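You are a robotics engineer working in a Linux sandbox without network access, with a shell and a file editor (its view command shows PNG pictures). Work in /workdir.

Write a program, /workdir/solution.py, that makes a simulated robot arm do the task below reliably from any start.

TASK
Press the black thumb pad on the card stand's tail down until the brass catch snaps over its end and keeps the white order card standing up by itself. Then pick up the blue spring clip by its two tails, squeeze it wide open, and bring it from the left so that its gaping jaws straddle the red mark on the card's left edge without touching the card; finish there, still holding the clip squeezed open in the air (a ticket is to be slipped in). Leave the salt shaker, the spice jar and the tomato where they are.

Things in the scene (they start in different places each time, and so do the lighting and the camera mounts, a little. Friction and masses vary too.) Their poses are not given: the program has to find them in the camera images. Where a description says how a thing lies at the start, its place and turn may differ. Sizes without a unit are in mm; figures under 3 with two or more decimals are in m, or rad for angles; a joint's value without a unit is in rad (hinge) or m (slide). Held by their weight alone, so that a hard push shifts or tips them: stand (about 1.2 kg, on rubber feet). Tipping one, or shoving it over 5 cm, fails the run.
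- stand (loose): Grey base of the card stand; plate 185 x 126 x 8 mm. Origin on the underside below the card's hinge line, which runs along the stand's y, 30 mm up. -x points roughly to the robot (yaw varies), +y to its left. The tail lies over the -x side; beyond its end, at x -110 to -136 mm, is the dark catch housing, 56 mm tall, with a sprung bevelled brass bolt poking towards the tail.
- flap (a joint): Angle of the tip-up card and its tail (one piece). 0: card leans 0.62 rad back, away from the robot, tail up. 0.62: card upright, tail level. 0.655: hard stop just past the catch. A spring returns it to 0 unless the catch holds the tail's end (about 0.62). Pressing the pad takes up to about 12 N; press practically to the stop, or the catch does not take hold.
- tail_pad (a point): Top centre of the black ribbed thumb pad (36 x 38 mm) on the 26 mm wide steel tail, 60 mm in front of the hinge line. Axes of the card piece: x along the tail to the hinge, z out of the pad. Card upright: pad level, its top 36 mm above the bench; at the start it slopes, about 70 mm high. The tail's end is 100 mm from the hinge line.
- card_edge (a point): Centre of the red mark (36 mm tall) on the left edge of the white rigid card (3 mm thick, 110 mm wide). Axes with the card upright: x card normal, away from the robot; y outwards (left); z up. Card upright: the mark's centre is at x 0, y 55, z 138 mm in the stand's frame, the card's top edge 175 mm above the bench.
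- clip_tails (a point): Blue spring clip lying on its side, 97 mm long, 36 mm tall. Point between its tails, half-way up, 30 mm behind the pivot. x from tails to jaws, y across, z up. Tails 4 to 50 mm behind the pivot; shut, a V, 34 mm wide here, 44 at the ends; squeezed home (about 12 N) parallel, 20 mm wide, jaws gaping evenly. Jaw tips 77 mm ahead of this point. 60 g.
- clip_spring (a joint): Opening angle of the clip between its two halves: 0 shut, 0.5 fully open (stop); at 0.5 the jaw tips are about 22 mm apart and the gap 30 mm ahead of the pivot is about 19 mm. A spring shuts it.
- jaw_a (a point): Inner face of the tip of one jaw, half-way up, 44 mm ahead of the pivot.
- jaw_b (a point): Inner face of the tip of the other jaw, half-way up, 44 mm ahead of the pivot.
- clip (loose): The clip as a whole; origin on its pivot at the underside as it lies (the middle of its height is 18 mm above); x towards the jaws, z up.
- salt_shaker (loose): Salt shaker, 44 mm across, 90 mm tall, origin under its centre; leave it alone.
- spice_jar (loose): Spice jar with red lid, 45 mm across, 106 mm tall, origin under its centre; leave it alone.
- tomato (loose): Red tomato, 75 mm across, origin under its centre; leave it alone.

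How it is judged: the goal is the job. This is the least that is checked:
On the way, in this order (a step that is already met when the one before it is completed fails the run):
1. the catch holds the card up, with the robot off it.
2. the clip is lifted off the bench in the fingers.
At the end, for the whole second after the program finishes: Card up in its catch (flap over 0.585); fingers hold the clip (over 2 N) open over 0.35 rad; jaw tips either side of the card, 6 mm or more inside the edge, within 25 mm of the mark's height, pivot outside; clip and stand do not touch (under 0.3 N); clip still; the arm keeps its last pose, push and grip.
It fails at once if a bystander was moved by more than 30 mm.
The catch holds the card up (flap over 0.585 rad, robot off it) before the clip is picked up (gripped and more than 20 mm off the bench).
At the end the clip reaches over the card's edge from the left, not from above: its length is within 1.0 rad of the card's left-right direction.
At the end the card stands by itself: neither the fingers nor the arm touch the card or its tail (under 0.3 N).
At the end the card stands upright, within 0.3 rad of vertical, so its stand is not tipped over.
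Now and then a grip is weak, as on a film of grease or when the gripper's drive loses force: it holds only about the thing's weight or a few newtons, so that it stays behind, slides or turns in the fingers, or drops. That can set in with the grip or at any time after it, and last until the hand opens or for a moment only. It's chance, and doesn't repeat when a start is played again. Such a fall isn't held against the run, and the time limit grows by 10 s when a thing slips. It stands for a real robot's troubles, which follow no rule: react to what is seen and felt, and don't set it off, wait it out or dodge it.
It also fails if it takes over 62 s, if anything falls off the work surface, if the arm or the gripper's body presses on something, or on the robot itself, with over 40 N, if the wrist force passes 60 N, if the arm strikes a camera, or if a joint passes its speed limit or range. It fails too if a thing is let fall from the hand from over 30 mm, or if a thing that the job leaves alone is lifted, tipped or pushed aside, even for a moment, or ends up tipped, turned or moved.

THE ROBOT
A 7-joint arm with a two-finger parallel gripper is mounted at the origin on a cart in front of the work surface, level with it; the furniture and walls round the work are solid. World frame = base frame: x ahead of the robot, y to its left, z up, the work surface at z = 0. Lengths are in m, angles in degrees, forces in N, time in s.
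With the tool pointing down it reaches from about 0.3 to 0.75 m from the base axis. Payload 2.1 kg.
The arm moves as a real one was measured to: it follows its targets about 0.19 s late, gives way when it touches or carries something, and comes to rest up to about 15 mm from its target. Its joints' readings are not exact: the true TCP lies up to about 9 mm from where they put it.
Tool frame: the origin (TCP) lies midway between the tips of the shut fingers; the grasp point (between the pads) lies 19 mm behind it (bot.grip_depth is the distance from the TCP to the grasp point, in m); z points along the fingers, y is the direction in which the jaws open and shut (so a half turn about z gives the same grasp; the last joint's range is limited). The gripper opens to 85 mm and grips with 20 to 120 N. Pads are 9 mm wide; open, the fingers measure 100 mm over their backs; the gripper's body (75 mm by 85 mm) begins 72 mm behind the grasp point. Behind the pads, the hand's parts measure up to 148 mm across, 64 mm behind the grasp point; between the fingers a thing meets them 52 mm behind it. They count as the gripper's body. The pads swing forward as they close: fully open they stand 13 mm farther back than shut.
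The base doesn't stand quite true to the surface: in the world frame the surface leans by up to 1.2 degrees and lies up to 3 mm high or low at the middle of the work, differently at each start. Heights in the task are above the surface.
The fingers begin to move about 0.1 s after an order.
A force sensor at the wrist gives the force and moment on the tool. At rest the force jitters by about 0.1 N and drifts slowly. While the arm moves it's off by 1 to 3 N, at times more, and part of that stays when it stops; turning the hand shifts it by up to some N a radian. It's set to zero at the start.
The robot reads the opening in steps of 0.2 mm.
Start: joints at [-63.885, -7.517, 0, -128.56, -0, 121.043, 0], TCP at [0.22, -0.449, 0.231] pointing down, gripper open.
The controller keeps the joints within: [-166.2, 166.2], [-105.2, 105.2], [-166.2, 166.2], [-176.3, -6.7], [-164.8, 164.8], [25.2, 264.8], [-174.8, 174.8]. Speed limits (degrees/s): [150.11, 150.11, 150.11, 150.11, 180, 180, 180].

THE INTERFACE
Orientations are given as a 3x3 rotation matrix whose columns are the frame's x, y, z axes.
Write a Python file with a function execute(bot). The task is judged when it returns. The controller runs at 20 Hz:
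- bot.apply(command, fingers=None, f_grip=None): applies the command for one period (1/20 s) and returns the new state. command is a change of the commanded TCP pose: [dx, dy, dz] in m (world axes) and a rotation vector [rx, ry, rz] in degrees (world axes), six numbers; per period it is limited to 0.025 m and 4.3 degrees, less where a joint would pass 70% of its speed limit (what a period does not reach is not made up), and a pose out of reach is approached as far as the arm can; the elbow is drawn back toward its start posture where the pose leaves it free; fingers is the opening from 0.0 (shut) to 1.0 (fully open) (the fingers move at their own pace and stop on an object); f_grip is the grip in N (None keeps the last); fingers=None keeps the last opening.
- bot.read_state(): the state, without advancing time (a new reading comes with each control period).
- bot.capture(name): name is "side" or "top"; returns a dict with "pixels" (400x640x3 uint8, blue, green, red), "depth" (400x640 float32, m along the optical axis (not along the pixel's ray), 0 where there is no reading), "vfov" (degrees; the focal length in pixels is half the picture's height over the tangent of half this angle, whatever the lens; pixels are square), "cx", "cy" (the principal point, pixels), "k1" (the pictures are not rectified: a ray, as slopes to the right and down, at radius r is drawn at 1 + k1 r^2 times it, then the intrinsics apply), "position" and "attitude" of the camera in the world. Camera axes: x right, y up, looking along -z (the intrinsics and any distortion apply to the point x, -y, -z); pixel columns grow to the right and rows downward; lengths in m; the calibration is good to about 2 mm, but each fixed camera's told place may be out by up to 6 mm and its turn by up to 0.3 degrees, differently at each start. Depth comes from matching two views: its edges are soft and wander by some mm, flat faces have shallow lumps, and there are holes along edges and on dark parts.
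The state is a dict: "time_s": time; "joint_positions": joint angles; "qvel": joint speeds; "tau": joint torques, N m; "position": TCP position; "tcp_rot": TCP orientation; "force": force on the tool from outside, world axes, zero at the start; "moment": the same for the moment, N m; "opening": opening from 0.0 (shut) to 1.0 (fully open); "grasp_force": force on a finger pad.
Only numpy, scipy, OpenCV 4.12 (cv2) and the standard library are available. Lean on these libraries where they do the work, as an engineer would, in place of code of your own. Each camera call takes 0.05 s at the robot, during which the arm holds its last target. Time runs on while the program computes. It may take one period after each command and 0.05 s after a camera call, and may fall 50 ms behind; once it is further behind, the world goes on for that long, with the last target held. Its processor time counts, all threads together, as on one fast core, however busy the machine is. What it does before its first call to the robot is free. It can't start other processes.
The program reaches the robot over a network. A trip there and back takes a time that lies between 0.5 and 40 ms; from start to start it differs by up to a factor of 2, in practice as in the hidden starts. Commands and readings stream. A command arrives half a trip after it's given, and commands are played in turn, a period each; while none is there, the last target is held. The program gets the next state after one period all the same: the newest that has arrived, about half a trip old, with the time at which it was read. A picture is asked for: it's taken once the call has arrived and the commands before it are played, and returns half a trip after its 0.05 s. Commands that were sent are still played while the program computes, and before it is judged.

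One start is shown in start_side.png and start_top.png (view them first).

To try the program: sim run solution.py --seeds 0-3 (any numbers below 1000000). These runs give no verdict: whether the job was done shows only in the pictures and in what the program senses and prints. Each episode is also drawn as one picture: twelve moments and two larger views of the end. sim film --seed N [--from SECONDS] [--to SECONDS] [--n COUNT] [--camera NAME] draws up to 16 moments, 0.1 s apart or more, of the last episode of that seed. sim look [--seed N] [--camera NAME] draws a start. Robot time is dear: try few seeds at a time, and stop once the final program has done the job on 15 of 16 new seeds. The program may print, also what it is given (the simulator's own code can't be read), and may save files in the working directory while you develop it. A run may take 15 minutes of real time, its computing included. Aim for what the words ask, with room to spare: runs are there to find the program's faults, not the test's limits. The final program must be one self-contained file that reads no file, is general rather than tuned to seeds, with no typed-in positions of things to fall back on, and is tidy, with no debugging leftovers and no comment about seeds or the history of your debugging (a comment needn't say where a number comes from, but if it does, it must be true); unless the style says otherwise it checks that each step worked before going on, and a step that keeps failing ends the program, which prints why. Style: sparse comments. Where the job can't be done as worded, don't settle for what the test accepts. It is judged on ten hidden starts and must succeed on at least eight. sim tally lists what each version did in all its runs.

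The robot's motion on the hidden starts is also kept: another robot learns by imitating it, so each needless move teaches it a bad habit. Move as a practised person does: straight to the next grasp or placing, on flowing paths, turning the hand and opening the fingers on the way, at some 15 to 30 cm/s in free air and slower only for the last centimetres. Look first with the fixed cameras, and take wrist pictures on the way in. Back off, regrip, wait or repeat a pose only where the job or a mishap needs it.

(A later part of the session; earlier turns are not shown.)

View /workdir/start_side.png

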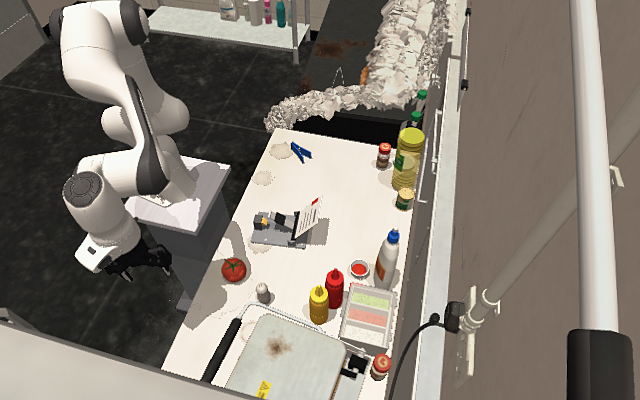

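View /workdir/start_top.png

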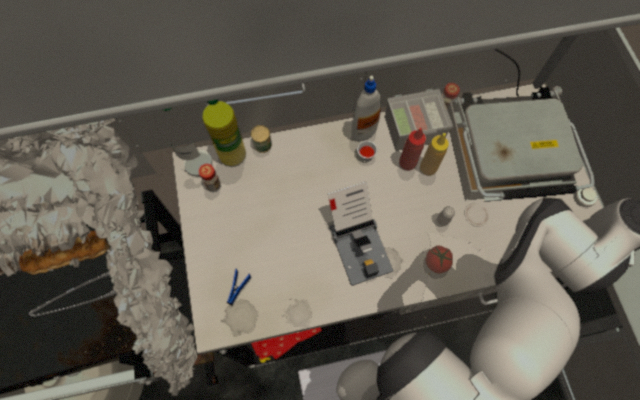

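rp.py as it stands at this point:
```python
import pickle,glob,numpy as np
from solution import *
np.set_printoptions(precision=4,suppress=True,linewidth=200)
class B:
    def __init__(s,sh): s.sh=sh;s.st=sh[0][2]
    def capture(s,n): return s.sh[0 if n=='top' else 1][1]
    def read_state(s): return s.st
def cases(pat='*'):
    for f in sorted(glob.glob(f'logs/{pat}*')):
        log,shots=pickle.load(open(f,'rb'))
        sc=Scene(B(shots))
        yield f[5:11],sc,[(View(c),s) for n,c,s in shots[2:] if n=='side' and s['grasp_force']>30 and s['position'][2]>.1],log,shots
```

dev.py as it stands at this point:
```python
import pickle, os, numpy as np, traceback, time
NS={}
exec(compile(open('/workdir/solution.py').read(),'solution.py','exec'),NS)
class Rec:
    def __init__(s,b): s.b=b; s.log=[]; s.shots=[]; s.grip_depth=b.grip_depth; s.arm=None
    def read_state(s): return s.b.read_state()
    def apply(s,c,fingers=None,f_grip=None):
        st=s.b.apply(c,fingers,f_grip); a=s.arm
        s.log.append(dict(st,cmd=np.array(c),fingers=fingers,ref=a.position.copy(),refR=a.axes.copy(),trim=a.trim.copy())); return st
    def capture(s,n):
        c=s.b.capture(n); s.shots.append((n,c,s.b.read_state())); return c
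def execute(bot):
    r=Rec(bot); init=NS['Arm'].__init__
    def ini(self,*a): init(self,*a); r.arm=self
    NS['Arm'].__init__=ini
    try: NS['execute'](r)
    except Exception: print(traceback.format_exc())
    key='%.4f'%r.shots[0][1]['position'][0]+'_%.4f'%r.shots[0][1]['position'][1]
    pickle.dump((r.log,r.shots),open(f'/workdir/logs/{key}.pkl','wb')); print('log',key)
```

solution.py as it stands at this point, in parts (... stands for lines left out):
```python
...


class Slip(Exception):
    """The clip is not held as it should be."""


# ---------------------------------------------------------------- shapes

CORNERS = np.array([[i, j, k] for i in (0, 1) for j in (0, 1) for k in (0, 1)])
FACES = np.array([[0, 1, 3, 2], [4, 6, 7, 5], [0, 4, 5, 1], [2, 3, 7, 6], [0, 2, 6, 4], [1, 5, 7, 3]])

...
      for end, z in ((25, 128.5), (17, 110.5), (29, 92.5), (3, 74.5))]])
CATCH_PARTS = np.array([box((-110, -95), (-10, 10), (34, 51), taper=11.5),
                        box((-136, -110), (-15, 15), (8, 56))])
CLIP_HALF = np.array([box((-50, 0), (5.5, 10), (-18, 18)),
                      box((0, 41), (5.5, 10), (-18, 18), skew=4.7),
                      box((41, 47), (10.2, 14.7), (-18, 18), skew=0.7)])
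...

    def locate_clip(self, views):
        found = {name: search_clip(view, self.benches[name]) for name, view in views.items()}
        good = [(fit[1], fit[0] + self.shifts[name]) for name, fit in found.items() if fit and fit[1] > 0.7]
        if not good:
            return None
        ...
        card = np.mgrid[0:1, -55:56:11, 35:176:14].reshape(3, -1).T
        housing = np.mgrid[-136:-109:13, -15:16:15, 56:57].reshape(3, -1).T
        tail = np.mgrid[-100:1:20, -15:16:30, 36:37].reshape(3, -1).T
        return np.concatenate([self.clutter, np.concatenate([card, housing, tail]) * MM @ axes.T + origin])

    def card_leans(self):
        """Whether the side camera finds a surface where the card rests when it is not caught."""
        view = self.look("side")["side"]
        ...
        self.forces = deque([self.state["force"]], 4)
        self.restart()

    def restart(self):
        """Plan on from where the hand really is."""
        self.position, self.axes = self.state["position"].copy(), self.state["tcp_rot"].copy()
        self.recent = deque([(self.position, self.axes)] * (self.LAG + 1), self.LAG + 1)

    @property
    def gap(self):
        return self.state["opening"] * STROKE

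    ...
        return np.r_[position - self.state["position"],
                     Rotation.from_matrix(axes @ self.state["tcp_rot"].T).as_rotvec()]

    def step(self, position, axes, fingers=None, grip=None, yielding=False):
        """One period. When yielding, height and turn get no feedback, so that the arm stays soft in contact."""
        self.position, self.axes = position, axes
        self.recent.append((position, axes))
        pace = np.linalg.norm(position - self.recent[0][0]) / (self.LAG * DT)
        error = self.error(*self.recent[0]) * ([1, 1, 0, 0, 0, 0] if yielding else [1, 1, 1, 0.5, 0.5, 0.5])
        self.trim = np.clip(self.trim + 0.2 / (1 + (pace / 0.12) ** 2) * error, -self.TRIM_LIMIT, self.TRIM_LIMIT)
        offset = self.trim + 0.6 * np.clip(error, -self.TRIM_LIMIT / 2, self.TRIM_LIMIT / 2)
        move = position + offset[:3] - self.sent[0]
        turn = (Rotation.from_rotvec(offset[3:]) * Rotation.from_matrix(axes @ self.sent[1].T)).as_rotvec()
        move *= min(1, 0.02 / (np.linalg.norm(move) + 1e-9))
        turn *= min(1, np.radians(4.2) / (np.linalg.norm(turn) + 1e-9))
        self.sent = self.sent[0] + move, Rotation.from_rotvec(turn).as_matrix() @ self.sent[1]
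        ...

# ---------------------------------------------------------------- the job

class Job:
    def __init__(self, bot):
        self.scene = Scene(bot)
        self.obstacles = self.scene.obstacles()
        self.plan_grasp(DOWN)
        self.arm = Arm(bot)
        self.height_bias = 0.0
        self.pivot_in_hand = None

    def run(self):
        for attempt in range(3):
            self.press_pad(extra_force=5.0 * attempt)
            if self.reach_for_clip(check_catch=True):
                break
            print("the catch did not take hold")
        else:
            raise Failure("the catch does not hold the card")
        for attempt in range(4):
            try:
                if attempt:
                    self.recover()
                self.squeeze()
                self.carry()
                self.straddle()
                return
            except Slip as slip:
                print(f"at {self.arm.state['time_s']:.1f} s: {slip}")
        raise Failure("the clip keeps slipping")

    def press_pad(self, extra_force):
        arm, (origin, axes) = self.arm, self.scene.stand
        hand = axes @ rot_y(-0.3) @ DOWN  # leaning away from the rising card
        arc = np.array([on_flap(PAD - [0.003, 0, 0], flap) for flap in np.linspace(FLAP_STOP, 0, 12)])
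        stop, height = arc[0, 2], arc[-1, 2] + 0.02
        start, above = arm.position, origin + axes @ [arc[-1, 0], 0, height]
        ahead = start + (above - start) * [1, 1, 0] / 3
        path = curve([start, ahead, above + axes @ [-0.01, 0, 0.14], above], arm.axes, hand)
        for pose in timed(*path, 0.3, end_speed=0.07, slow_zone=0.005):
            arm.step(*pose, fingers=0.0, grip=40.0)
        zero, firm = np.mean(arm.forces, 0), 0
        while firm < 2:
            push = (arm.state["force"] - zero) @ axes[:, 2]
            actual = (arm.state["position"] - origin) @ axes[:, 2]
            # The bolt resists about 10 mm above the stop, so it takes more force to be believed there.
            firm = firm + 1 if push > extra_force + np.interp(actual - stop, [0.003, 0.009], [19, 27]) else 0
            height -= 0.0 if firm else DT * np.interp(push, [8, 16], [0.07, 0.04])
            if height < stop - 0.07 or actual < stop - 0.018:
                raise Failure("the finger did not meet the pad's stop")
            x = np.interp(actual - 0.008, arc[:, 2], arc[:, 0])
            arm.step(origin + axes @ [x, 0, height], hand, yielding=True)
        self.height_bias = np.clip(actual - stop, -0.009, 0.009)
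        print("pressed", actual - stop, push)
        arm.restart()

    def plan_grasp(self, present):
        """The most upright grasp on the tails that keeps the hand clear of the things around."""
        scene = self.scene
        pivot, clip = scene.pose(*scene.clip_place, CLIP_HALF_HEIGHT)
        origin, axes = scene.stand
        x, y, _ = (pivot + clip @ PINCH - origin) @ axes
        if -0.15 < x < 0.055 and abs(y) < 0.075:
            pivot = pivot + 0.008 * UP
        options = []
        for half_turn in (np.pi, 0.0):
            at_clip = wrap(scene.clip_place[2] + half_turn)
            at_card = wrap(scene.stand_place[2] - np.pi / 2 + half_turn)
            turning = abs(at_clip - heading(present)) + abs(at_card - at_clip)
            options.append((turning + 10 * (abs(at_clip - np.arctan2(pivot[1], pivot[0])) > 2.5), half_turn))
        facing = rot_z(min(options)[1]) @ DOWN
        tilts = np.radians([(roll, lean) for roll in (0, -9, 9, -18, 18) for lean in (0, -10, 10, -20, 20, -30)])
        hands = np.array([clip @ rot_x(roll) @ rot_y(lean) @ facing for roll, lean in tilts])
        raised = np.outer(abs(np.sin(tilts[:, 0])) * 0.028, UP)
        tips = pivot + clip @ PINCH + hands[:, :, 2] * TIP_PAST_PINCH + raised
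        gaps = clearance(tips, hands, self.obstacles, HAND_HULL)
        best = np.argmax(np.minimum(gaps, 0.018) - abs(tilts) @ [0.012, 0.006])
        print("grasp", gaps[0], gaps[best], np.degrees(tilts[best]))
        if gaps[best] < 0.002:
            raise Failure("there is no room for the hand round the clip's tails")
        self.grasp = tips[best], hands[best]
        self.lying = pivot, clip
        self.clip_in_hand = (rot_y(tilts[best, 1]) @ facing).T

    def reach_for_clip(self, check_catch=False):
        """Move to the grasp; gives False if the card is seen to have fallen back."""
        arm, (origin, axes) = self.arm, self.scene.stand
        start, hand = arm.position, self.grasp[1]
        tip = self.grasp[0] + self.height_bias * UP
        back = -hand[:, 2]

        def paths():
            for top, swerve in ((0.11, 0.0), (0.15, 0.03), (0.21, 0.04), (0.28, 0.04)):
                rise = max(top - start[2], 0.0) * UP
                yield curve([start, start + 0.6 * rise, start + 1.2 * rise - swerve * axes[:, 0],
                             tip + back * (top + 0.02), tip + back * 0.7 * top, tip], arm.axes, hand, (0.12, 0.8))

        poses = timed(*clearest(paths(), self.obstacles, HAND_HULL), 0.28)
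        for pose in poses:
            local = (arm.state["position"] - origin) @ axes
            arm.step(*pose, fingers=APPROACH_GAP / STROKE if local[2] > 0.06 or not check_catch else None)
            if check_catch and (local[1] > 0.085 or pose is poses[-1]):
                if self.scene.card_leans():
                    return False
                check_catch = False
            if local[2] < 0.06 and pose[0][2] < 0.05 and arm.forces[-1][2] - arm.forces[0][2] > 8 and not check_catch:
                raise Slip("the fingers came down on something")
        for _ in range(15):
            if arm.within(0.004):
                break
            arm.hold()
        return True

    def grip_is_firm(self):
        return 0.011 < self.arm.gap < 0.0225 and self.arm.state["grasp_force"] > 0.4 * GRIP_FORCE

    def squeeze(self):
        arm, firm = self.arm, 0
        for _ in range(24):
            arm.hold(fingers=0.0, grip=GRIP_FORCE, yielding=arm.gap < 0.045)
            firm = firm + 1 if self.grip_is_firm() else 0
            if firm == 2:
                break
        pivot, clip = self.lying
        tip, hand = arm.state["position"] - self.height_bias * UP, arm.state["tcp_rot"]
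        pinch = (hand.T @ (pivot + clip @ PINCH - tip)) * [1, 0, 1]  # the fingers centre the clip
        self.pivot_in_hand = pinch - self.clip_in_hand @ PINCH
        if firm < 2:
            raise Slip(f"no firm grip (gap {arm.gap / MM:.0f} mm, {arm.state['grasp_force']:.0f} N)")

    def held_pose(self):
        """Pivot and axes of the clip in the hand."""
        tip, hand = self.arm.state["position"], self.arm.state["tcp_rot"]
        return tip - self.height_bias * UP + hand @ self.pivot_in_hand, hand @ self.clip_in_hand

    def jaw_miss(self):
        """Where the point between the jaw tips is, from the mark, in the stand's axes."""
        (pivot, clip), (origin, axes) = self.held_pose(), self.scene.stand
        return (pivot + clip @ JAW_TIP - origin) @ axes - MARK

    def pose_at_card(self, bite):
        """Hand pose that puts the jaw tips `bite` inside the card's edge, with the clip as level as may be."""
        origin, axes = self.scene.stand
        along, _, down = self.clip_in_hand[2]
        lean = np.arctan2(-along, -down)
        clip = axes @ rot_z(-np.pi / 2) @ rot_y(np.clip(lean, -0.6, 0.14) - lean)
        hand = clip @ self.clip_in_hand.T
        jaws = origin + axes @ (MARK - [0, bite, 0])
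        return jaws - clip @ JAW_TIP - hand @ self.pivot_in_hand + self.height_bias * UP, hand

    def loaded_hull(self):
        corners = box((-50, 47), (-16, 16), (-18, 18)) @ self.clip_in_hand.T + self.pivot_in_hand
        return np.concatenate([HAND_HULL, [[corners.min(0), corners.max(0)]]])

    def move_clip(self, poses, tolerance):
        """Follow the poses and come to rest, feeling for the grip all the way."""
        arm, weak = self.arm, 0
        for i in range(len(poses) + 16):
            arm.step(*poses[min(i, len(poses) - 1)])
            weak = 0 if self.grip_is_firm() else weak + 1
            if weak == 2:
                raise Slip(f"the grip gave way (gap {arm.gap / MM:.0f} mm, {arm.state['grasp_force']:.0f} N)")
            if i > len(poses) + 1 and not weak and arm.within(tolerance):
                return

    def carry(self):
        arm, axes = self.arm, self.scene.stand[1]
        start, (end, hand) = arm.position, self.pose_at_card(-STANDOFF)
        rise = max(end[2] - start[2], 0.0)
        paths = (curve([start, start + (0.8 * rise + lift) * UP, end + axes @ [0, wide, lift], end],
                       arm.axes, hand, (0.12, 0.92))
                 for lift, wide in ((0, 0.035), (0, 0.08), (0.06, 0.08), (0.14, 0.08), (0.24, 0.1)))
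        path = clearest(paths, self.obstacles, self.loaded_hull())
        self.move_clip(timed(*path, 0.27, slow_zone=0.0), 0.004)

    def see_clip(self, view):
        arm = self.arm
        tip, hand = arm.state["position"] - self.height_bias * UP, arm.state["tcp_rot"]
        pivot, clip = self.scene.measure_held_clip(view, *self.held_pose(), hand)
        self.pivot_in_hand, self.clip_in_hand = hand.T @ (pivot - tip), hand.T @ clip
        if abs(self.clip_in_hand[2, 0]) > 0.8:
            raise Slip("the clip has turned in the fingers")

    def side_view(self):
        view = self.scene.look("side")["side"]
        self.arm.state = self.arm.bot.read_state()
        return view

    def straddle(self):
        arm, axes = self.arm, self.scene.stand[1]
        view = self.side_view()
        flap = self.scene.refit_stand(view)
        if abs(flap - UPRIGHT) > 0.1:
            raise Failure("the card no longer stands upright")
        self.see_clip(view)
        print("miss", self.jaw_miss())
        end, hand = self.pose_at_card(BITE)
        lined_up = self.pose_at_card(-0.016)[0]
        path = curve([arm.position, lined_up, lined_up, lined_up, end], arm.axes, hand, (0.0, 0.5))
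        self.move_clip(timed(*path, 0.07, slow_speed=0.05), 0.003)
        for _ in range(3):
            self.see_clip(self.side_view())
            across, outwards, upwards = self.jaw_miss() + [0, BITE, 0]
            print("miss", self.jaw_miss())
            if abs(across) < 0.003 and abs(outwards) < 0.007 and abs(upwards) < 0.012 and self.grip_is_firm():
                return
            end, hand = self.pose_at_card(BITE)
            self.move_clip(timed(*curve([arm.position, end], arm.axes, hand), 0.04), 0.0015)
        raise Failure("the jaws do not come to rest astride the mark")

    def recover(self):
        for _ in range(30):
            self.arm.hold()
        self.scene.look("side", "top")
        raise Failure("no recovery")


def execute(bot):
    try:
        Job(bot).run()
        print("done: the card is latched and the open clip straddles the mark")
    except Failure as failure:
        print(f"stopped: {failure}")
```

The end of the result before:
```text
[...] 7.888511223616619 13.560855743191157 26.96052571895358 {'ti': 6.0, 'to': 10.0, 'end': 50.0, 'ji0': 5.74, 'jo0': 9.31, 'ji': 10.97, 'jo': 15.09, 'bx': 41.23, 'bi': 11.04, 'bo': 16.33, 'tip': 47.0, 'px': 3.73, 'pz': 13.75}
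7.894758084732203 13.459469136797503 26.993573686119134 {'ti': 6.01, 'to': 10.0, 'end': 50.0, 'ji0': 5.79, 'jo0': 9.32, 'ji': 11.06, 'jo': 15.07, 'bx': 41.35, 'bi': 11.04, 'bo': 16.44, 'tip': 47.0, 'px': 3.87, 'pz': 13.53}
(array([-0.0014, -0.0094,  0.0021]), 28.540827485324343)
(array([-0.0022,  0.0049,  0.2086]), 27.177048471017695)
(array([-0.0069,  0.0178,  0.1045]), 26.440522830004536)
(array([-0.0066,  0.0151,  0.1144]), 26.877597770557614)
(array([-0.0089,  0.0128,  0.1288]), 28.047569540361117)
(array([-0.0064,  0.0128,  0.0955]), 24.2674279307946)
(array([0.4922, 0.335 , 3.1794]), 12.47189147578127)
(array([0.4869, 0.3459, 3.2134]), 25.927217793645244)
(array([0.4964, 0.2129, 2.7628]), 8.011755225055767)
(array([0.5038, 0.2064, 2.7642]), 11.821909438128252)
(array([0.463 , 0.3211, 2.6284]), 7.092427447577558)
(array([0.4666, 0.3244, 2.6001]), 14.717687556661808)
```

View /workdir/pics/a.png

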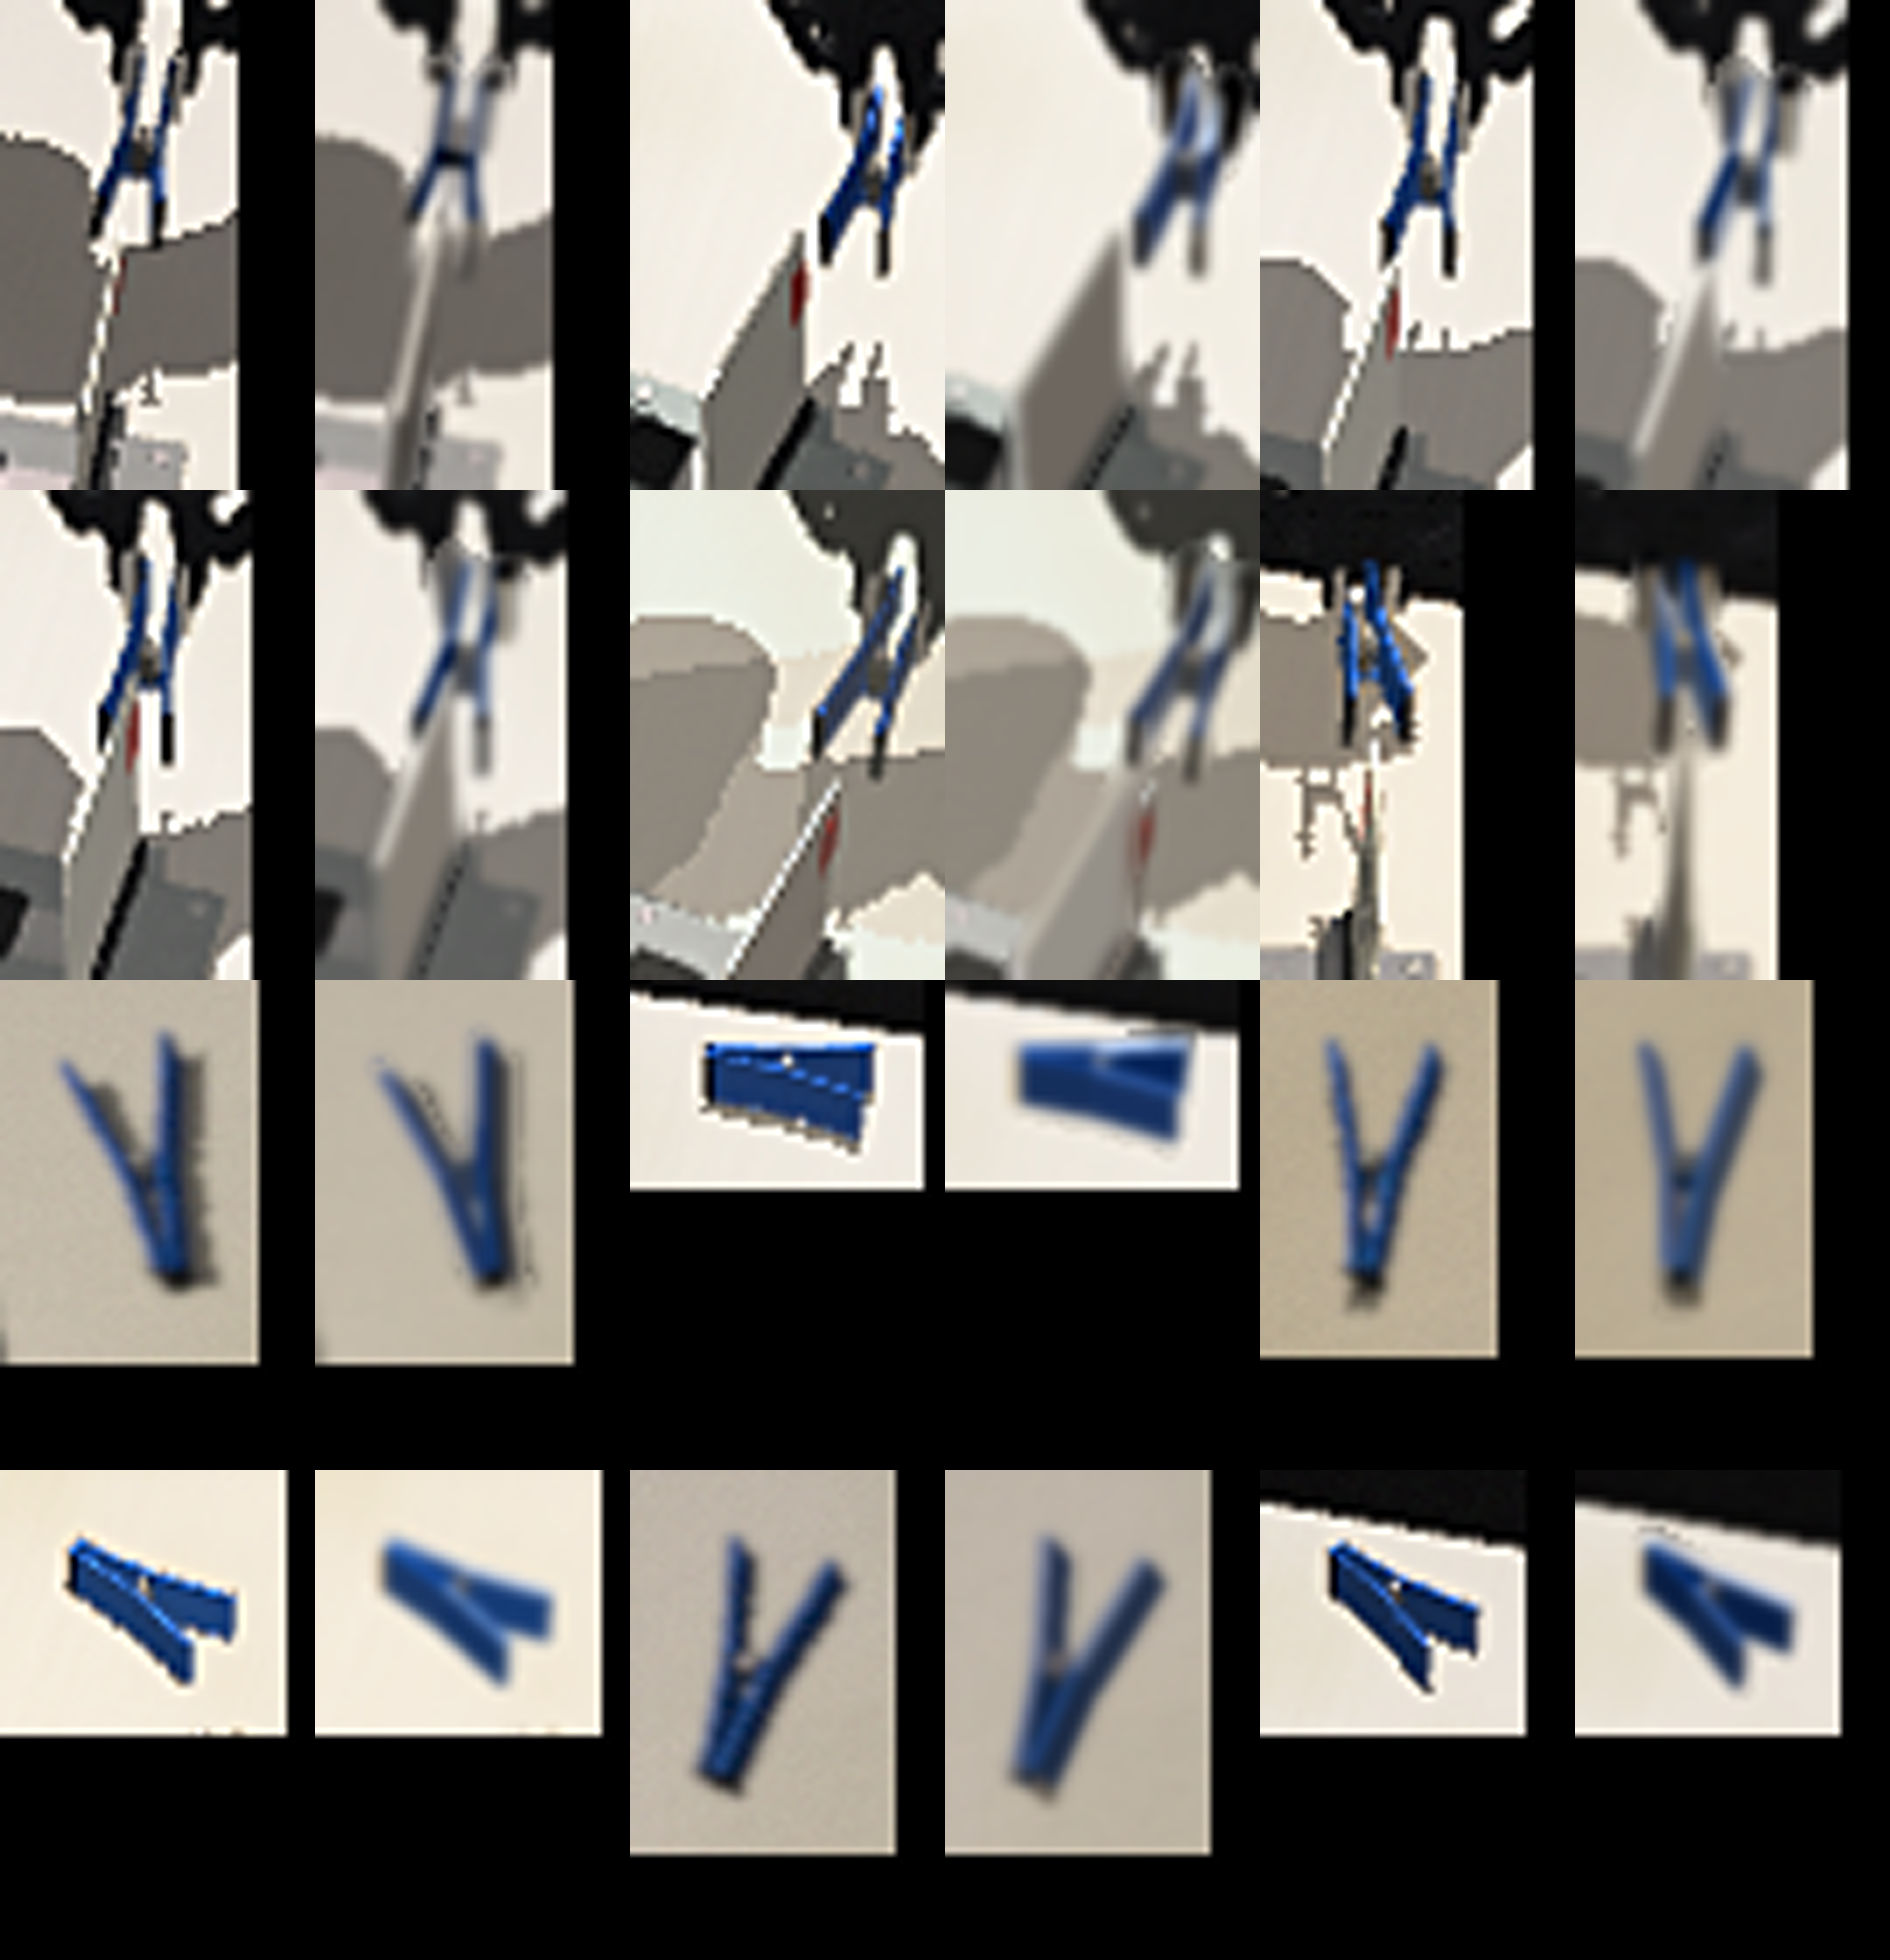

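```bash
cd /workdir; python3 - <<'E'
s=open('solution.py').read()
def rep(a,b):
    global s
    assert s.count(a)==1,a
    s=s.replace(a,b)
def between(a,b,new):
    global s
    i=s.index(a); j=s.index(b,i) if b else len(s)
    s=s[:i]+new+s[j:]
between("CLIP_HALF = ","FINGERS =","""CLIP_HALF = np.array([box((-50, 0), (6, 10), (-18, 18)),
                      box((0, 41), (5.7, 9.7), (-18, 18), skew=5.3),
                      box((41, 47), (11, 16), (-18, 18))])
CLIP_PIN = box((-4, 4), (-5, 5), (-14, 14))
""")
rep('''    """The clip is not held as it should be."""
''','''    """The clip is not held as it should be."""


class Misplaced(Slip):
    """The clip has slid or turned in the fingers, however firm the grip feels."""
''')
rep("fit[1] > 0.7]","fit[1] > 0.8]")
rep('''        return np.concatenate([self.clutter, np.concatenate([card, housing, tail]) * MM @ axes.T + origin])''',
'''        plate = np.mgrid[-140:46:18.5, -63:64:21, 8:9].reshape(3, -1).T
        return np.concatenate([self.clutter, np.concatenate([card, housing, tail, plate]) * MM @ axes.T + origin])''')
between("    def card_leans","# -----",'''    def card_leans(self, view):
        """Whether the side camera finds a surface where the card rests when it is not caught."""
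        origin, axes = self.benches["side"].pose(*self.stands["side"])
        face = np.mgrid[0:1, -35:36:10, 105:156:10].reshape(3, -1).T * MM
        points = on_flap(face, 0.0) @ axes.T + origin
        cols, rows = view.project(points).round().astype(int).T
        depth = view.depth[rows, cols]
        if not depth.any():
            raise Failure("the card cannot be seen")
        return np.mean(abs(depth - view.distance(points))[depth > 0] < 0.02) > 0.5

    def refit_stand(self, view):
        """Follow the latched stand in the side camera, since pressing can shift it."""
        bench = self.benches["side"]
        fit = fit_colours(view, lambda p: stand_shape(*bench.pose(*p), UPRIGHT, view.eye),
                          self.stands["side"], [MM, MM, 0.01], [2, 2, 1.5, 1, 0.7, 0.7])
        print("refit", fit - self.stands["side"])
        self.stands["side"] = fit
        self.stand_place = fit + self.shifts["side"]

    def measure_held_clip(self, view, pivot, axes, hand):
        """Pivot, axes and droop of the held clip. It is measured against the stand, so camera errors cancel."""
        bench = self.benches["side"]
        (origin, frame), (seen_origin, seen_frame) = self.stand, bench.pose(*self.stands["side"])
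        turn, plane = seen_frame @ frame.T, seen_frame[:, :2]
        pinch, axes, hand = seen_origin + turn @ (pivot + axes @ PINCH - origin), turn @ axes, turn @ hand
        card, blue = FLAP_PARTS[3] @ seen_frame.T + seen_origin, bench.blueness(view)

        def pose(x, y, yaw, droop=0.0):
            turned = axes @ rot_y(droop) @ rot_z(yaw)
            return pinch + plane @ [x, y] - turned @ PINCH, turned

        def shape(p):
            return held_clip_shape(*pose(*p), hand, card, view.eye)

        steps, blurs = [MM, 1.5 * MM, 0.02, 0.04], [1.5, 1.2, 1, 1, 1]
        guess = match_clip(view, blue, shape, np.linspace(-0.28, 0.28, 9), plane, 9)
        level, quality = fit_clip(view, blue, shape, guess, steps[:3], blurs)
        x, y, droop = match_clip(view, blue, lambda p: shape((*p[:2], level[2], p[2])),
                                 np.arange(-0.2, 1.5, 0.2), plane, 9)
        drooped, drooped_quality = fit_clip(view, blue, shape, (x, y, level[2], droop), steps, blurs)
        print("held", level, quality, drooped, drooped_quality)
        if abs(drooped[3]) > 0.25 and drooped_quality > max(quality + 0.02, 0.7):
            fit = drooped
        elif quality > 0.75 and np.hypot(*level[:2]) < 0.025:
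            fit = np.r_[level, 0.0]
        else:
            raise Misplaced("the open clip is not seen where the hand should hold it")
        pivot, axes = pose(*fit)
        return origin + turn.T @ (pivot - seen_origin), turn.T @ axes, fit[3]


''')
between("    def restart(self)","    @property\n    def gap",'''    def restart(self):
        """Plan on from where the hand really is."""
        self.position, self.axes = self.state["position"].copy(), self.state["tcp_rot"].copy()
        self.recent = deque([(self.position, self.axes)] * (self.LAG + 1), self.LAG + 1)
        self.last_error = np.zeros(6)

''')
between("    def step(self","        move = position + offset",'''    def step(self, position, axes, fingers=None, grip=None, yielding=False):
        """One period. When yielding there is no feedback, so that the arm stays soft in contact."""
        self.position, self.axes = position, axes
        self.recent.append((position, axes))
        pace = np.linalg.norm(position - self.recent[0][0]) / (self.LAG * DT)
        error = np.clip(self.error(*self.recent[0]), -self.TRIM_LIMIT / 2, self.TRIM_LIMIT / 2)
        change, self.last_error = error - self.last_error, error
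        gain = np.repeat([1.0, 0.6], 3) * (not yielding) / (1 + (pace / 0.15) ** 2)
        self.trim = np.clip(self.trim + 0.17 * gain * error, -self.TRIM_LIMIT, self.TRIM_LIMIT)
        offset = self.trim + gain * (0.45 * error + 1.0 * change)
''')
between("class Job:","def execute",'''class Job:
    def __init__(self, bot):
        self.scene = Scene(bot)
        self.plan_grasp(DOWN)
        self.arm = Arm(bot)
        self.home = self.arm.position, self.arm.axes
        self.height_bias = 0.0
        self.pivot_in_hand = None

    def run(self):
        self.latch_card()
        for attempt in range(5):
            try:
                if not self.grip_is_firm():
                    self.squeeze()
                if not self.at_card():
                    self.carry()
                self.straddle()
                return
            except Slip as slip:
                print(f"at {self.arm.state['time_s']:.1f} s: {slip}")
                if attempt < 4:
                    self.recover(isinstance(slip, Misplaced))
        raise Failure("the clip keeps slipping")

    def side_view(self):
        view = self.scene.look("side")["side"]
        self.arm.state = self.arm.bot.read_state()
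        return view

    def latch_card(self):
        """Press the pad and go on to the clip; the catch is checked from there, with the hand out of the way."""
        for attempt in range(3):
            self.press_pad(extra_force=4.0 * attempt)
            self.reach_for_clip()
            view = self.side_view()
            if not self.scene.card_leans(view):
                self.scene.refit_stand(view)
                return
            print("the catch did not take hold")
            self.travel(self.arm.position * [1, 1, 0] + 0.21 * UP, self.arm.axes)
        raise Failure("the catch does not hold the card")

    def press_pad(self, extra_force):
        arm, (origin, axes) = self.arm, self.scene.stand
        hand = axes @ rot_y(-0.3) @ DOWN  # leaning away from the rising card
        # The finger sticks to the ribs, so it follows the pad's arc; otherwise it would shove the stand.
        arc = np.array([on_flap(PAD - [0.002, 0, 0], flap) for flap in np.linspace(FLAP_STOP, -0.3, 16)])
        stop, height = arc[0, 2], arc[-1, 2]
        start, above = arm.position, origin + axes @ arc[-1]
        ahead = start + (above - start) * [1, 1, 0] / 3
        path = curve([start, ahead, above + axes @ [0.0, 0, 0.15], above + axes @ [0.025, 0, 0.04], above],
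                     arm.axes, hand)
        for pose in timed(*path, 0.3, end_speed=0.08, slow_zone=0.0, slow_speed=0.08):
            arm.step(*pose, fingers=0.0, grip=40.0)
        zero, firm, met_bolt = np.mean(arm.forces, 0), 0, -np.inf
        while firm < 2:
            push = (arm.state["force"] - zero) @ axes[:, 2]
            left = (arm.state["position"] - origin) @ axes[:, 2] - stop
            if push > 10 and left < 0.022:
                met_bolt = max(met_bolt, left)
            # The bolt resists about 10 mm above the stop; until it has given way, more force is needed as proof.
            enough = 14 if met_bolt - left > 0.0085 else np.interp(left, [0.002, 0.008], [21, 33])
            firm = firm + 1 if push > enough + extra_force else 0
            height -= 0.0 if firm else DT * np.interp(push, [8, 20], [0.07, 0.05])
            if height < stop - 0.08 or left < -0.018:
                raise Failure("the finger did not meet the pad's stop")
            arm.step(origin + axes @ [np.interp(height, arc[:, 2], arc[:, 0]), 0, height], hand,
                     yielding=left + stop < arc[-1, 2])
        self.height_bias = np.clip(left - 0.001, -0.009, 0.009)
        print("pressed", left, met_bolt, push, (arm.state["position"] - origin) @ axes)
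        arm.restart()

    def plan_grasp(self, present):
        """The most upright grasp on the tails that keeps the hand clear of the things around."""
        scene = self.scene
        pivot, clip = scene.pose(*scene.clip_place, CLIP_HALF_HEIGHT)
        origin, axes = scene.stand
        x, y, _ = (pivot + clip @ PINCH - origin) @ axes
        if -0.15 < x < 0.055 and abs(y) < 0.075:
            pivot = pivot + 0.008 * UP  # on the stand's plate
        options = []
        for half_turn in (np.pi, 0.0):
            at_clip = wrap(scene.clip_place[2] + half_turn)
            at_card = wrap(scene.stand_place[2] - np.pi / 2 + half_turn)
            turning = abs(at_clip - heading(present)) + abs(at_card - at_clip)
            options.append((turning + 10 * (abs(at_clip - np.arctan2(pivot[1], pivot[0])) > 2.5), half_turn))
        facing = rot_z(min(options)[1]) @ DOWN
        tilts = np.radians([(roll, lean) for roll in (0, -9, 9, -18, 18) for lean in (0, -10, 10, -20, 20, -30)])
        hands = np.array([clip @ rot_x(roll) @ rot_y(lean) @ facing for roll, lean in tilts])
        raised = np.outer(abs(np.sin(tilts[:, 0])) * 0.028, UP)
        tips = pivot + clip @ PINCH + hands[:, :, 2] * TIP_PAST_PINCH + raised
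        gaps = clearance(tips, hands, scene.obstacles(), HAND_HULL)
        best = np.argmax(np.minimum(gaps, 0.018) - abs(tilts) @ [0.012, 0.006])
        print("grasp", gaps[0], gaps[best], np.degrees(tilts[best]))
        if gaps[best] < 0.002:
            raise Failure("there is no room for the hand round the clip's tails")
        self.grasp = tips[best], hands[best]
        self.lying = pivot, clip
        self.clip_in_hand = (rot_y(tilts[best, 1]) @ facing).T

    def travel(self, end, hand):
        """Take the empty hand up and over to a pose in free air."""
        arm = self.arm
        start = arm.position
        high = max(end[2] - start[2], 0.0) * UP
        for pose in timed(*curve([start, start + high, start + high, end], arm.axes, hand, (0.2, 1.0)),
                          0.28, slow_zone=0.0):
            arm.step(*pose, fingers=APPROACH_GAP / STROKE)

    def reach_for_clip(self):
        arm, axes = self.arm, self.scene.stand[1]
        start, hand = arm.position, self.grasp[1]
        tip, back = self.grasp[0] + self.height_bias * UP, -hand[:, 2]
        off = abs((tip - start) @ hand)

        def paths():
            if arm.gap > 0.05 and (off < [0.04, 0.008, 0.03]).all() and np.trace(hand.T @ arm.axes) > 2.95:
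                yield curve([start, tip], arm.axes, hand)
            for top, swerve in ((0.11, 0.0), (0.15, 0.03), (0.21, 0.04), (0.28, 0.04)):
                rise = max(top - start[2], 0.0) * UP
                yield curve([start, start + 0.7 * rise, start + 1.2 * rise - swerve * axes[:, 0],
                             tip + back * (top + 0.02), tip + back * 0.7 * top, tip], arm.axes, hand, (0.15, 0.8))

        poses = timed(*clearest(paths(), self.scene.obstacles(), HAND_HULL), 0.28)
        for i in range(len(poses) + 12):
            arm.step(*poses[min(i, len(poses) - 1)], fingers=APPROACH_GAP / STROKE if i > 7 else None)
            if i > 12 and arm.position[2] < 0.06 and arm.forces[-1][2] - arm.forces[0][2] > 10:
                print("the fingers came down on something")
                arm.restart()
                return
            if i >= len(poses) and arm.within(0.004):
                return

    def grip_is_firm(self):
        return 0.011 < self.arm.gap < 0.0215 and self.arm.state["grasp_force"] > 0.4 * GRIP_FORCE

    def feel(self):
        return f"gap {self.arm.gap / MM:.0f} mm, {self.arm.state['grasp_force']:.0f} N"

    def close_fingers(self):
        firm = 0
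        for _ in range(20):
            self.arm.hold(fingers=0.0, grip=GRIP_FORCE, yielding=self.arm.gap < 0.045)
            firm = firm + 1 if self.grip_is_firm() else 0
            if firm == 2:
                return True
        return False

    def open_fingers(self):
        for _ in range(14):
            self.arm.hold(fingers=APPROACH_GAP / STROKE, yielding=self.arm.gap < 0.04)
            if self.arm.gap > APPROACH_GAP - 0.005:
                return

    def squeeze(self):
        arm, (pivot, clip) = self.arm, self.lying
        self.pivot_in_hand = None
        if arm.state["position"][2] - self.height_bias > pivot[2] + 0.012:
            raise Slip("the fingers did not get down round the tails")
        firm = self.close_fingers()
        tip, hand = arm.state["position"] - self.height_bias * UP, arm.state["tcp_rot"]
        if not firm:
            raise Slip(f"no firm grip ({self.feel()})")
        pinch = (hand.T @ (pivot + clip @ PINCH - tip)) * [1, 0, 1]  # the fingers centre the clip
        self.pivot_in_hand = pinch - self.clip_in_hand @ PINCH

    def held_pose(self):
        """Pivot and axes of the clip in the hand."""
        tip, hand = self.arm.state["position"], self.arm.state["tcp_rot"]
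        return tip - self.height_bias * UP + hand @ self.pivot_in_hand, hand @ self.clip_in_hand

    def jaws_from_mark(self):
        """Where the point between the jaw tips is, from the mark, in the stand's axes."""
        (pivot, clip), (origin, axes) = self.held_pose(), self.scene.stand
        return (pivot + clip @ JAW_TIP - origin) @ axes - MARK

    def at_card(self, gap=0.005):
        across, outwards, upwards = self.jaws_from_mark()
        return abs(across) < 0.02 and -0.05 < outwards < gap and abs(upwards) < 0.04

    def pose_at_card(self, bite):
        """Hand pose that puts the jaw tips `bite` inside the card's edge, without leaning over the card."""
        origin, axes = self.scene.stand
        along, _, down = self.clip_in_hand[2]
        lean = np.arctan2(-along, -down)
        clip = axes @ rot_z(-np.pi / 2) @ rot_y(min(lean, 0.14) - lean)
        hand = clip @ self.clip_in_hand.T
        jaws = origin + axes @ (MARK - [0, bite, 0])
        return jaws - clip @ JAW_TIP - hand @ self.pivot_in_hand + self.height_bias * UP, hand

    def loaded_hull(self):
        corners = box((-50, 47), (-16, 16), (-18, 18)) @ self.clip_in_hand.T + self.pivot_in_hand
        return np.concatenate([HAND_HULL, [[corners.min(0), corners.max(0)]]])

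    def move_clip(self, poses, tolerance, wait=lambda: False):
        """Follow the poses and come to rest, feeling the grip all the way."""
        arm, weak, i = self.arm, 0, 0
        for _ in range(len(poses) + 24):
            arm.step(*poses[min(i, len(poses) - 1)])
            weak = 0 if self.grip_is_firm() else weak + 1
            if weak == 2:
                raise Slip(f"the grip gave way ({self.feel()})")
            if i > len(poses) + 1 and not weak and arm.within(tolerance):
                return
            i += not wait()

    def carry(self):
        arm, axes = self.arm, self.scene.stand[1]
        start, (end, hand) = arm.position, self.pose_at_card(-STANDOFF)
        rise, span = max(end[2] - start[2], 0.0), min(np.linalg.norm(end - start) / 0.12, 1.0)
        paths = (curve([start, start + (0.8 * rise + lift) * UP, end + axes @ [0, wide * span, lift], end],
                       arm.axes, hand, (0.12, 0.92))
                 for lift, wide in ((0, 0.035), (0, 0.08), (0.06, 0.08), (0.14, 0.08), (0.24, 0.1)))
        path = clearest(paths, self.scene.obstacles(), self.loaded_hull())
        self.move_clip(timed(*path, 0.27, slow_zone=0.0), 0.005)

    def see_clip(self):
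        view, arm = self.side_view(), self.arm
        self.scene.refit_stand(view)
        tip, hand = arm.state["position"] - self.height_bias * UP, arm.state["tcp_rot"]
        pivot, clip, droop = self.scene.measure_held_clip(view, *self.held_pose(), hand)
        if droop:
            raise Misplaced(f"the clip has turned in the fingers by {np.degrees(droop):.0f} degrees")
        self.pivot_in_hand, self.clip_in_hand = hand.T @ (pivot - tip), hand.T @ clip
        print("miss", self.jaws_from_mark())

    def straddle(self):
        arm, (origin, axes) = self.arm, self.scene.stand

        def off_line():
            """True while the jaws are about to pass the edge, but are not yet centred on it."""
            across, outwards, _ = self.jaws_from_mark()
            ahead = (arm.state["position"] - arm.position) @ axes[:, 1]
            return outwards > 0 and outwards - ahead < 0.004 and abs(across) > 0.004

        if not self.at_card():
            self.see_clip()
            end, hand = self.pose_at_card(BITE)
            lined_up = self.pose_at_card(-0.4 * self.jaws_from_mark()[1])[0]
            path = curve([arm.position, lined_up, lined_up, lined_up, end], arm.axes, hand, (0.0, 0.5))
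            self.move_clip(timed(*path, 0.07, slow_speed=0.05), 0.0025, off_line)
        for _ in range(4):
            self.see_clip()
            miss = abs(self.jaws_from_mark() + [0, BITE, 0])
            if (miss < [0.003, 0.007, 0.012]).all() and self.grip_is_firm():
                return
            end, hand = self.pose_at_card(BITE)
            self.move_clip(timed(*curve([arm.position, end], arm.axes, hand), 0.04), 0.002)
        raise Failure("the jaws do not come to rest astride the mark")

    def recover(self, misplaced):
        """Get the fingers round the tails again, unless the grip is sound after all."""
        arm = self.arm
        if self.pivot_in_hand is not None:
            for _ in range(arm.LAG):
                arm.hold()
            if self.grip_is_firm() and not misplaced:
                return
            if arm.gap > 0.0215 and self.at_card(-0.008):
                # The clip has shut on the card and hangs there, so it can be taken afresh in place.
                self.open_fingers()
                if self.close_fingers():
                    return
            if self.at_card(0.015):
                out = arm.position + self.scene.stand[1][:, 1] * (STANDOFF - self.jaws_from_mark()[1])
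                for pose in timed(*curve([arm.position, out], arm.axes, arm.axes), 0.12, slow_zone=0.0):
                    arm.step(*pose)
            if arm.gap > 0.006:
                self.put_down()
        self.open_fingers()
        self.find_clip()
        self.plan_grasp(arm.axes)
        self.reach_for_clip()

    def put_down(self):
        """Lay the clip on the bench, drawing it backwards so that drooping jaws trail out level."""
        arm, scene = self.arm, self.scene
        pivot, clip = self.held_pose()
        draw = min(0.06, 0.6 * max(scene.benches["side"].height(pivot) - CLIP_HALF_HEIGHT, 0.0))
        places = [(*(pivot - draw * clip[:, 0])[:2], heading(clip)), scene.clip_place]
        for place in places:
            pivot, clip = scene.pose(*place, CLIP_HALF_HEIGHT + 0.001)
            hand = clip @ self.clip_in_hand.T
            end = pivot - hand @ self.pivot_in_hand + self.height_bias * UP
            gap = clearance(end[None], hand[None], scene.obstacles(), self.loaded_hull())[0]
            if gap > 0.015 and 0.33 < pivot[0] < 0.7 and abs(pivot[1]) < 0.32:
                break
        start, over = arm.position, end + draw * clip[:, 0] + UP * (arm.position - end)[2] * 0.6
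        paths = (curve([start, start + lift * UP, over + lift * UP, over, end], arm.axes, hand, (0.0, 0.6))
                 for lift in (0, 0.08, 0.2))
        zero = np.mean(arm.forces, 0)
        poses = timed(*clearest(paths, scene.obstacles(), self.loaded_hull()), 0.2, slow_zone=0.04)
        for pose in poses + poses[-1:] * arm.LAG:
            arm.step(*pose, grip=20.0, yielding=pose[0][2] < 0.1)
            if arm.gap < 0.006 or arm.state["force"][2] - zero[2] > 14:
                arm.restart()
                return

    def find_clip(self):
        """Look for the loose clip from here, and failing that with the arm out of the top camera's way."""
        arm, scene = self.arm, self.scene
        for cameras in (("side",), ("side", "top")):
            if "top" in cameras:
                self.travel(*self.home)
            last = None
            for _ in range(4):
                place = scene.locate_clip(scene.look(*cameras))
                if place is not None and last is not None and np.allclose(place[:2], last[:2], atol=0.003):
                    scene.clip_place = place
                    return
                last = place
                arm.hold()
        raise Failure("the clip is not to be found lying on its side")


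''')
open('solution.py','w').write(s)
E
cat > t4.py <<'E'
from rp import *; import time
for key,sc,held,log,shots in cases():
    b=sc.benches['side']
    for v,s in held[:2]:
        t=time.process_time();sc.refit_stand(v);hand=s['tcp_rot']
        pin=s['position']-hand[:,2]*.009; pin[2]=sc.pose(pin[0],pin[1],0,.138)[0][2];A=hand@DOWN.T@rot_z(np.pi)
        try: r=sc.measure_held_clip(v,pin-A@PINCH,A,hand)
        except Slip as e: print(e)
        print(key,time.process_time()-t)
E
OMP_NUM_THREADS=1 OPENBLAS_NUM_THREADS=1 python3 t4.py;  sim run dev.py --seeds 2-4 | cut -c1-220
```

```text
refit [ 0.0011 -0.0007 -0.006 ]
held [-0.0042  0.0014 -0.0045] 0.8660792498893426 [-0.0035 -0.0171  0.0061 -0.1966] 0.8971114669394482
0.0638 0.06421733299999999
refit [-0.0002  0.0008  0.0054]
held [-0.0037  0.0089 -0.0329] 0.8538766926581205 [-0.0035 -0.0048 -0.0144 -0.1698] 0.8708095200059366
0.0638 0.06333491199999997
refit [-0.0003  0.0011  0.0016]
held [-0.     -0.0015  0.1814] 0.9185224177464315 [ 0.0003 -0.0009  0.1717  0.0243] 0.9130880960678013
0.0703 0.06503018900000002
refit [-0.0072 -0.0124 -0.0571]
held [0.0003 0.0014 0.1928] 0.9117433305849039 [0.0005 0.001  0.1942 0.006 ] 0.9116408011362567
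0.0703 0.064999802
refit [ 0.0006 -0.0004  0.0119]
held [-0.0066  0.0102  0.1297] 0.8965499094175003 [-0.0062  0.0074  0.1343 -0.0735] 0.9024793634188124
0.0894 0.09708820100000004
refit [-0.0001  0.0013  0.0054]
held [-0.0044  0.0085  0.106 ] 0.9222201765442486 [-0.0041  0.0049  0.1138 -0.0405] 0.9275274727800061
0.0894 0.0981287329999998
refit [ 0.0096 -0.0053 -0.0084]
held [-0.0094  0.005   0.0757] 0.9214049995749175 [-0.0092  0.006   0.065   0.0053] 0.9145482275606686
0.1063 0.10245534700000025
refit [ 0.0009 -0.0004 -0.0032]
held [-0.0086  0.0056  0.0632] 0.833064160099372 [-0.0072 -0.0051  0.0811 -0.1612] 0.8593864116602542
0.1063 0.08557044299999994
refit [-0.0004 -0.0009 -0.0034]
held [-0.0049  0.0166  0.1024] 0.9181729912715758 [-0.0052  0.013   0.105  -0.0637] 0.9155146940530627
0.1105 0.079137083
refit [-0.0002  0.0001  0.0054]
held [-0.0049  0.013   0.0942] 0.8799351401757405 [-0.0049  0.011   0.0985 -0.0558] 0.8735654886362929
0.1105 0.06764917599999976
seed 2: ran (15.1 s, 0.33 s of it while the program computed)
  peaks (forces smoothed over 0.04 s; joint_speed as a share of its limit): {'wrist_N': 39.75, 'joint_speed': 0.67}
  printed:
    grasp 0.03051091 0.03051091 [0. 0.]
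    pressed -0.0005783410073239917 0.011318975046741252 40.445714731470254 [-0.04922065  0.00218223  0.03404664]
    refit [0.0029444  0.00146656 0.00840672]
    refit [-0.00065401 -0.00089047 -0.01570345]
    held [-0.00531857  0.01430881  0.1355825 ] 0.9246462763193062 [-0.00570684  0.01586084  0.1342536   0.0253918 ] 0.9277887269335522
    miss [ 0.00371991  0.04300553 -0.00373862]
    refit [ 0.00175558 -0.0007303   0.00308028]
    held [-0.0003582  -0.00169848  0.01102014] 0.9286990676032912 [-0.00138265 -0.00024201  0.01175597  0.01415033] 0.934981599809144
    miss [-0.00141265 -0.02136128 -0.00356772]
    done: the card is latched and the open clip straddles the mark
    log 0.0703_0.1058
seed 3: ran (20.64 s, 0.33 s of it while the program computed)
  peaks (forces smoothed over 0.04 s; joint_speed as a share of its limit): {'wrist_N': 53.84, 'joint_speed': 0.59}
  printed:
    grasp 0.074470684 0.074470684 [0. 0.]
    pressed 0.009715148693482036 0.012099214986303772 34.14671954037108 [-0.04390677  0.00135182  0.04326347]
    the catch did not take hold
    pressed 0.0014135139179661318 0.013662509328452976 30.494932321452694 [-0.05234206  0.00019084  0.03512121]
    refit [ 0.00079814 -0.00068264 -0.00630184]
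    refit [3.23441905e-04 8.72110010e-05 1.33505602e-03]
    held [-0.00343215 -0.00487747 -0.04484409] 0.8469212211227584 [-0.00376334 -0.01678884 -0.01894963 -0.16477395] 0.8833820358150286
    miss [-0.00133536  0.02087359 -0.00066147]
    refit [-0.00021164  0.00064041  0.00519688]
    held [0.00052006 0.00219688 0.00202278] 0.7759958813083716 [ 0.00085206 -0.00915816 -0.0005487  -0.17609563] 0.8363535823380155
    miss [ 0.00097101 -0.02083553  0.00104599]
    done: the card is latched and the open clip straddles the mark
    log 0.0638_0.1163
seed 4: ran (12.97 s, 0.32 s of it while the program computed)
  peaks (forces smoothed over 0.04 s; joint_speed as a share of its limit): {'wrist_N': 55.27, 'joint_speed': 0.45}
  printed:
    grasp 0.10997162 0.10997162 [0. 0.]
    pressed 0.004344385989866403 0.016389085596417205 43.724522311956946 [-0.04347225  0.00248286  0.03922189]
    refit [ 5.74511287e-05 -6.08324856e-04  2.72674795e-03]
    refit [ 1.41116112e-04 -7.57759758e-05 -2.70479587e-03]
    held [-0.00834208  0.00729063  0.05737033] 0.9388772908186653 [-0.00864436  0.00802792  0.05778529  0.02137656] 0.9328924532542353
    miss [-0.00144195  0.03467105 -0.00042229]
    refit [0.00046388 0.00034698 0.0046064 ]
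    held [ 0.00078317 -0.00084338 -0.00408427] 0.8993794380306448 [ 0.00095027 -0.00155045  0.00111767 -0.02871836] 0.9028862144945231
    miss [ 0.0008829  -0.02256618 -0.00018187]
    done: the card is latched and the open clip straddles the mark
    log 0.1063_0.1347
seed 2 drawn, picture: /workdir/pics/film_20_2.png
seed 3 drawn, picture: /workdir/pics/film_20_3.png
seed 4 drawn, picture: /workdir/pics/film_20_4.png
3 run
```

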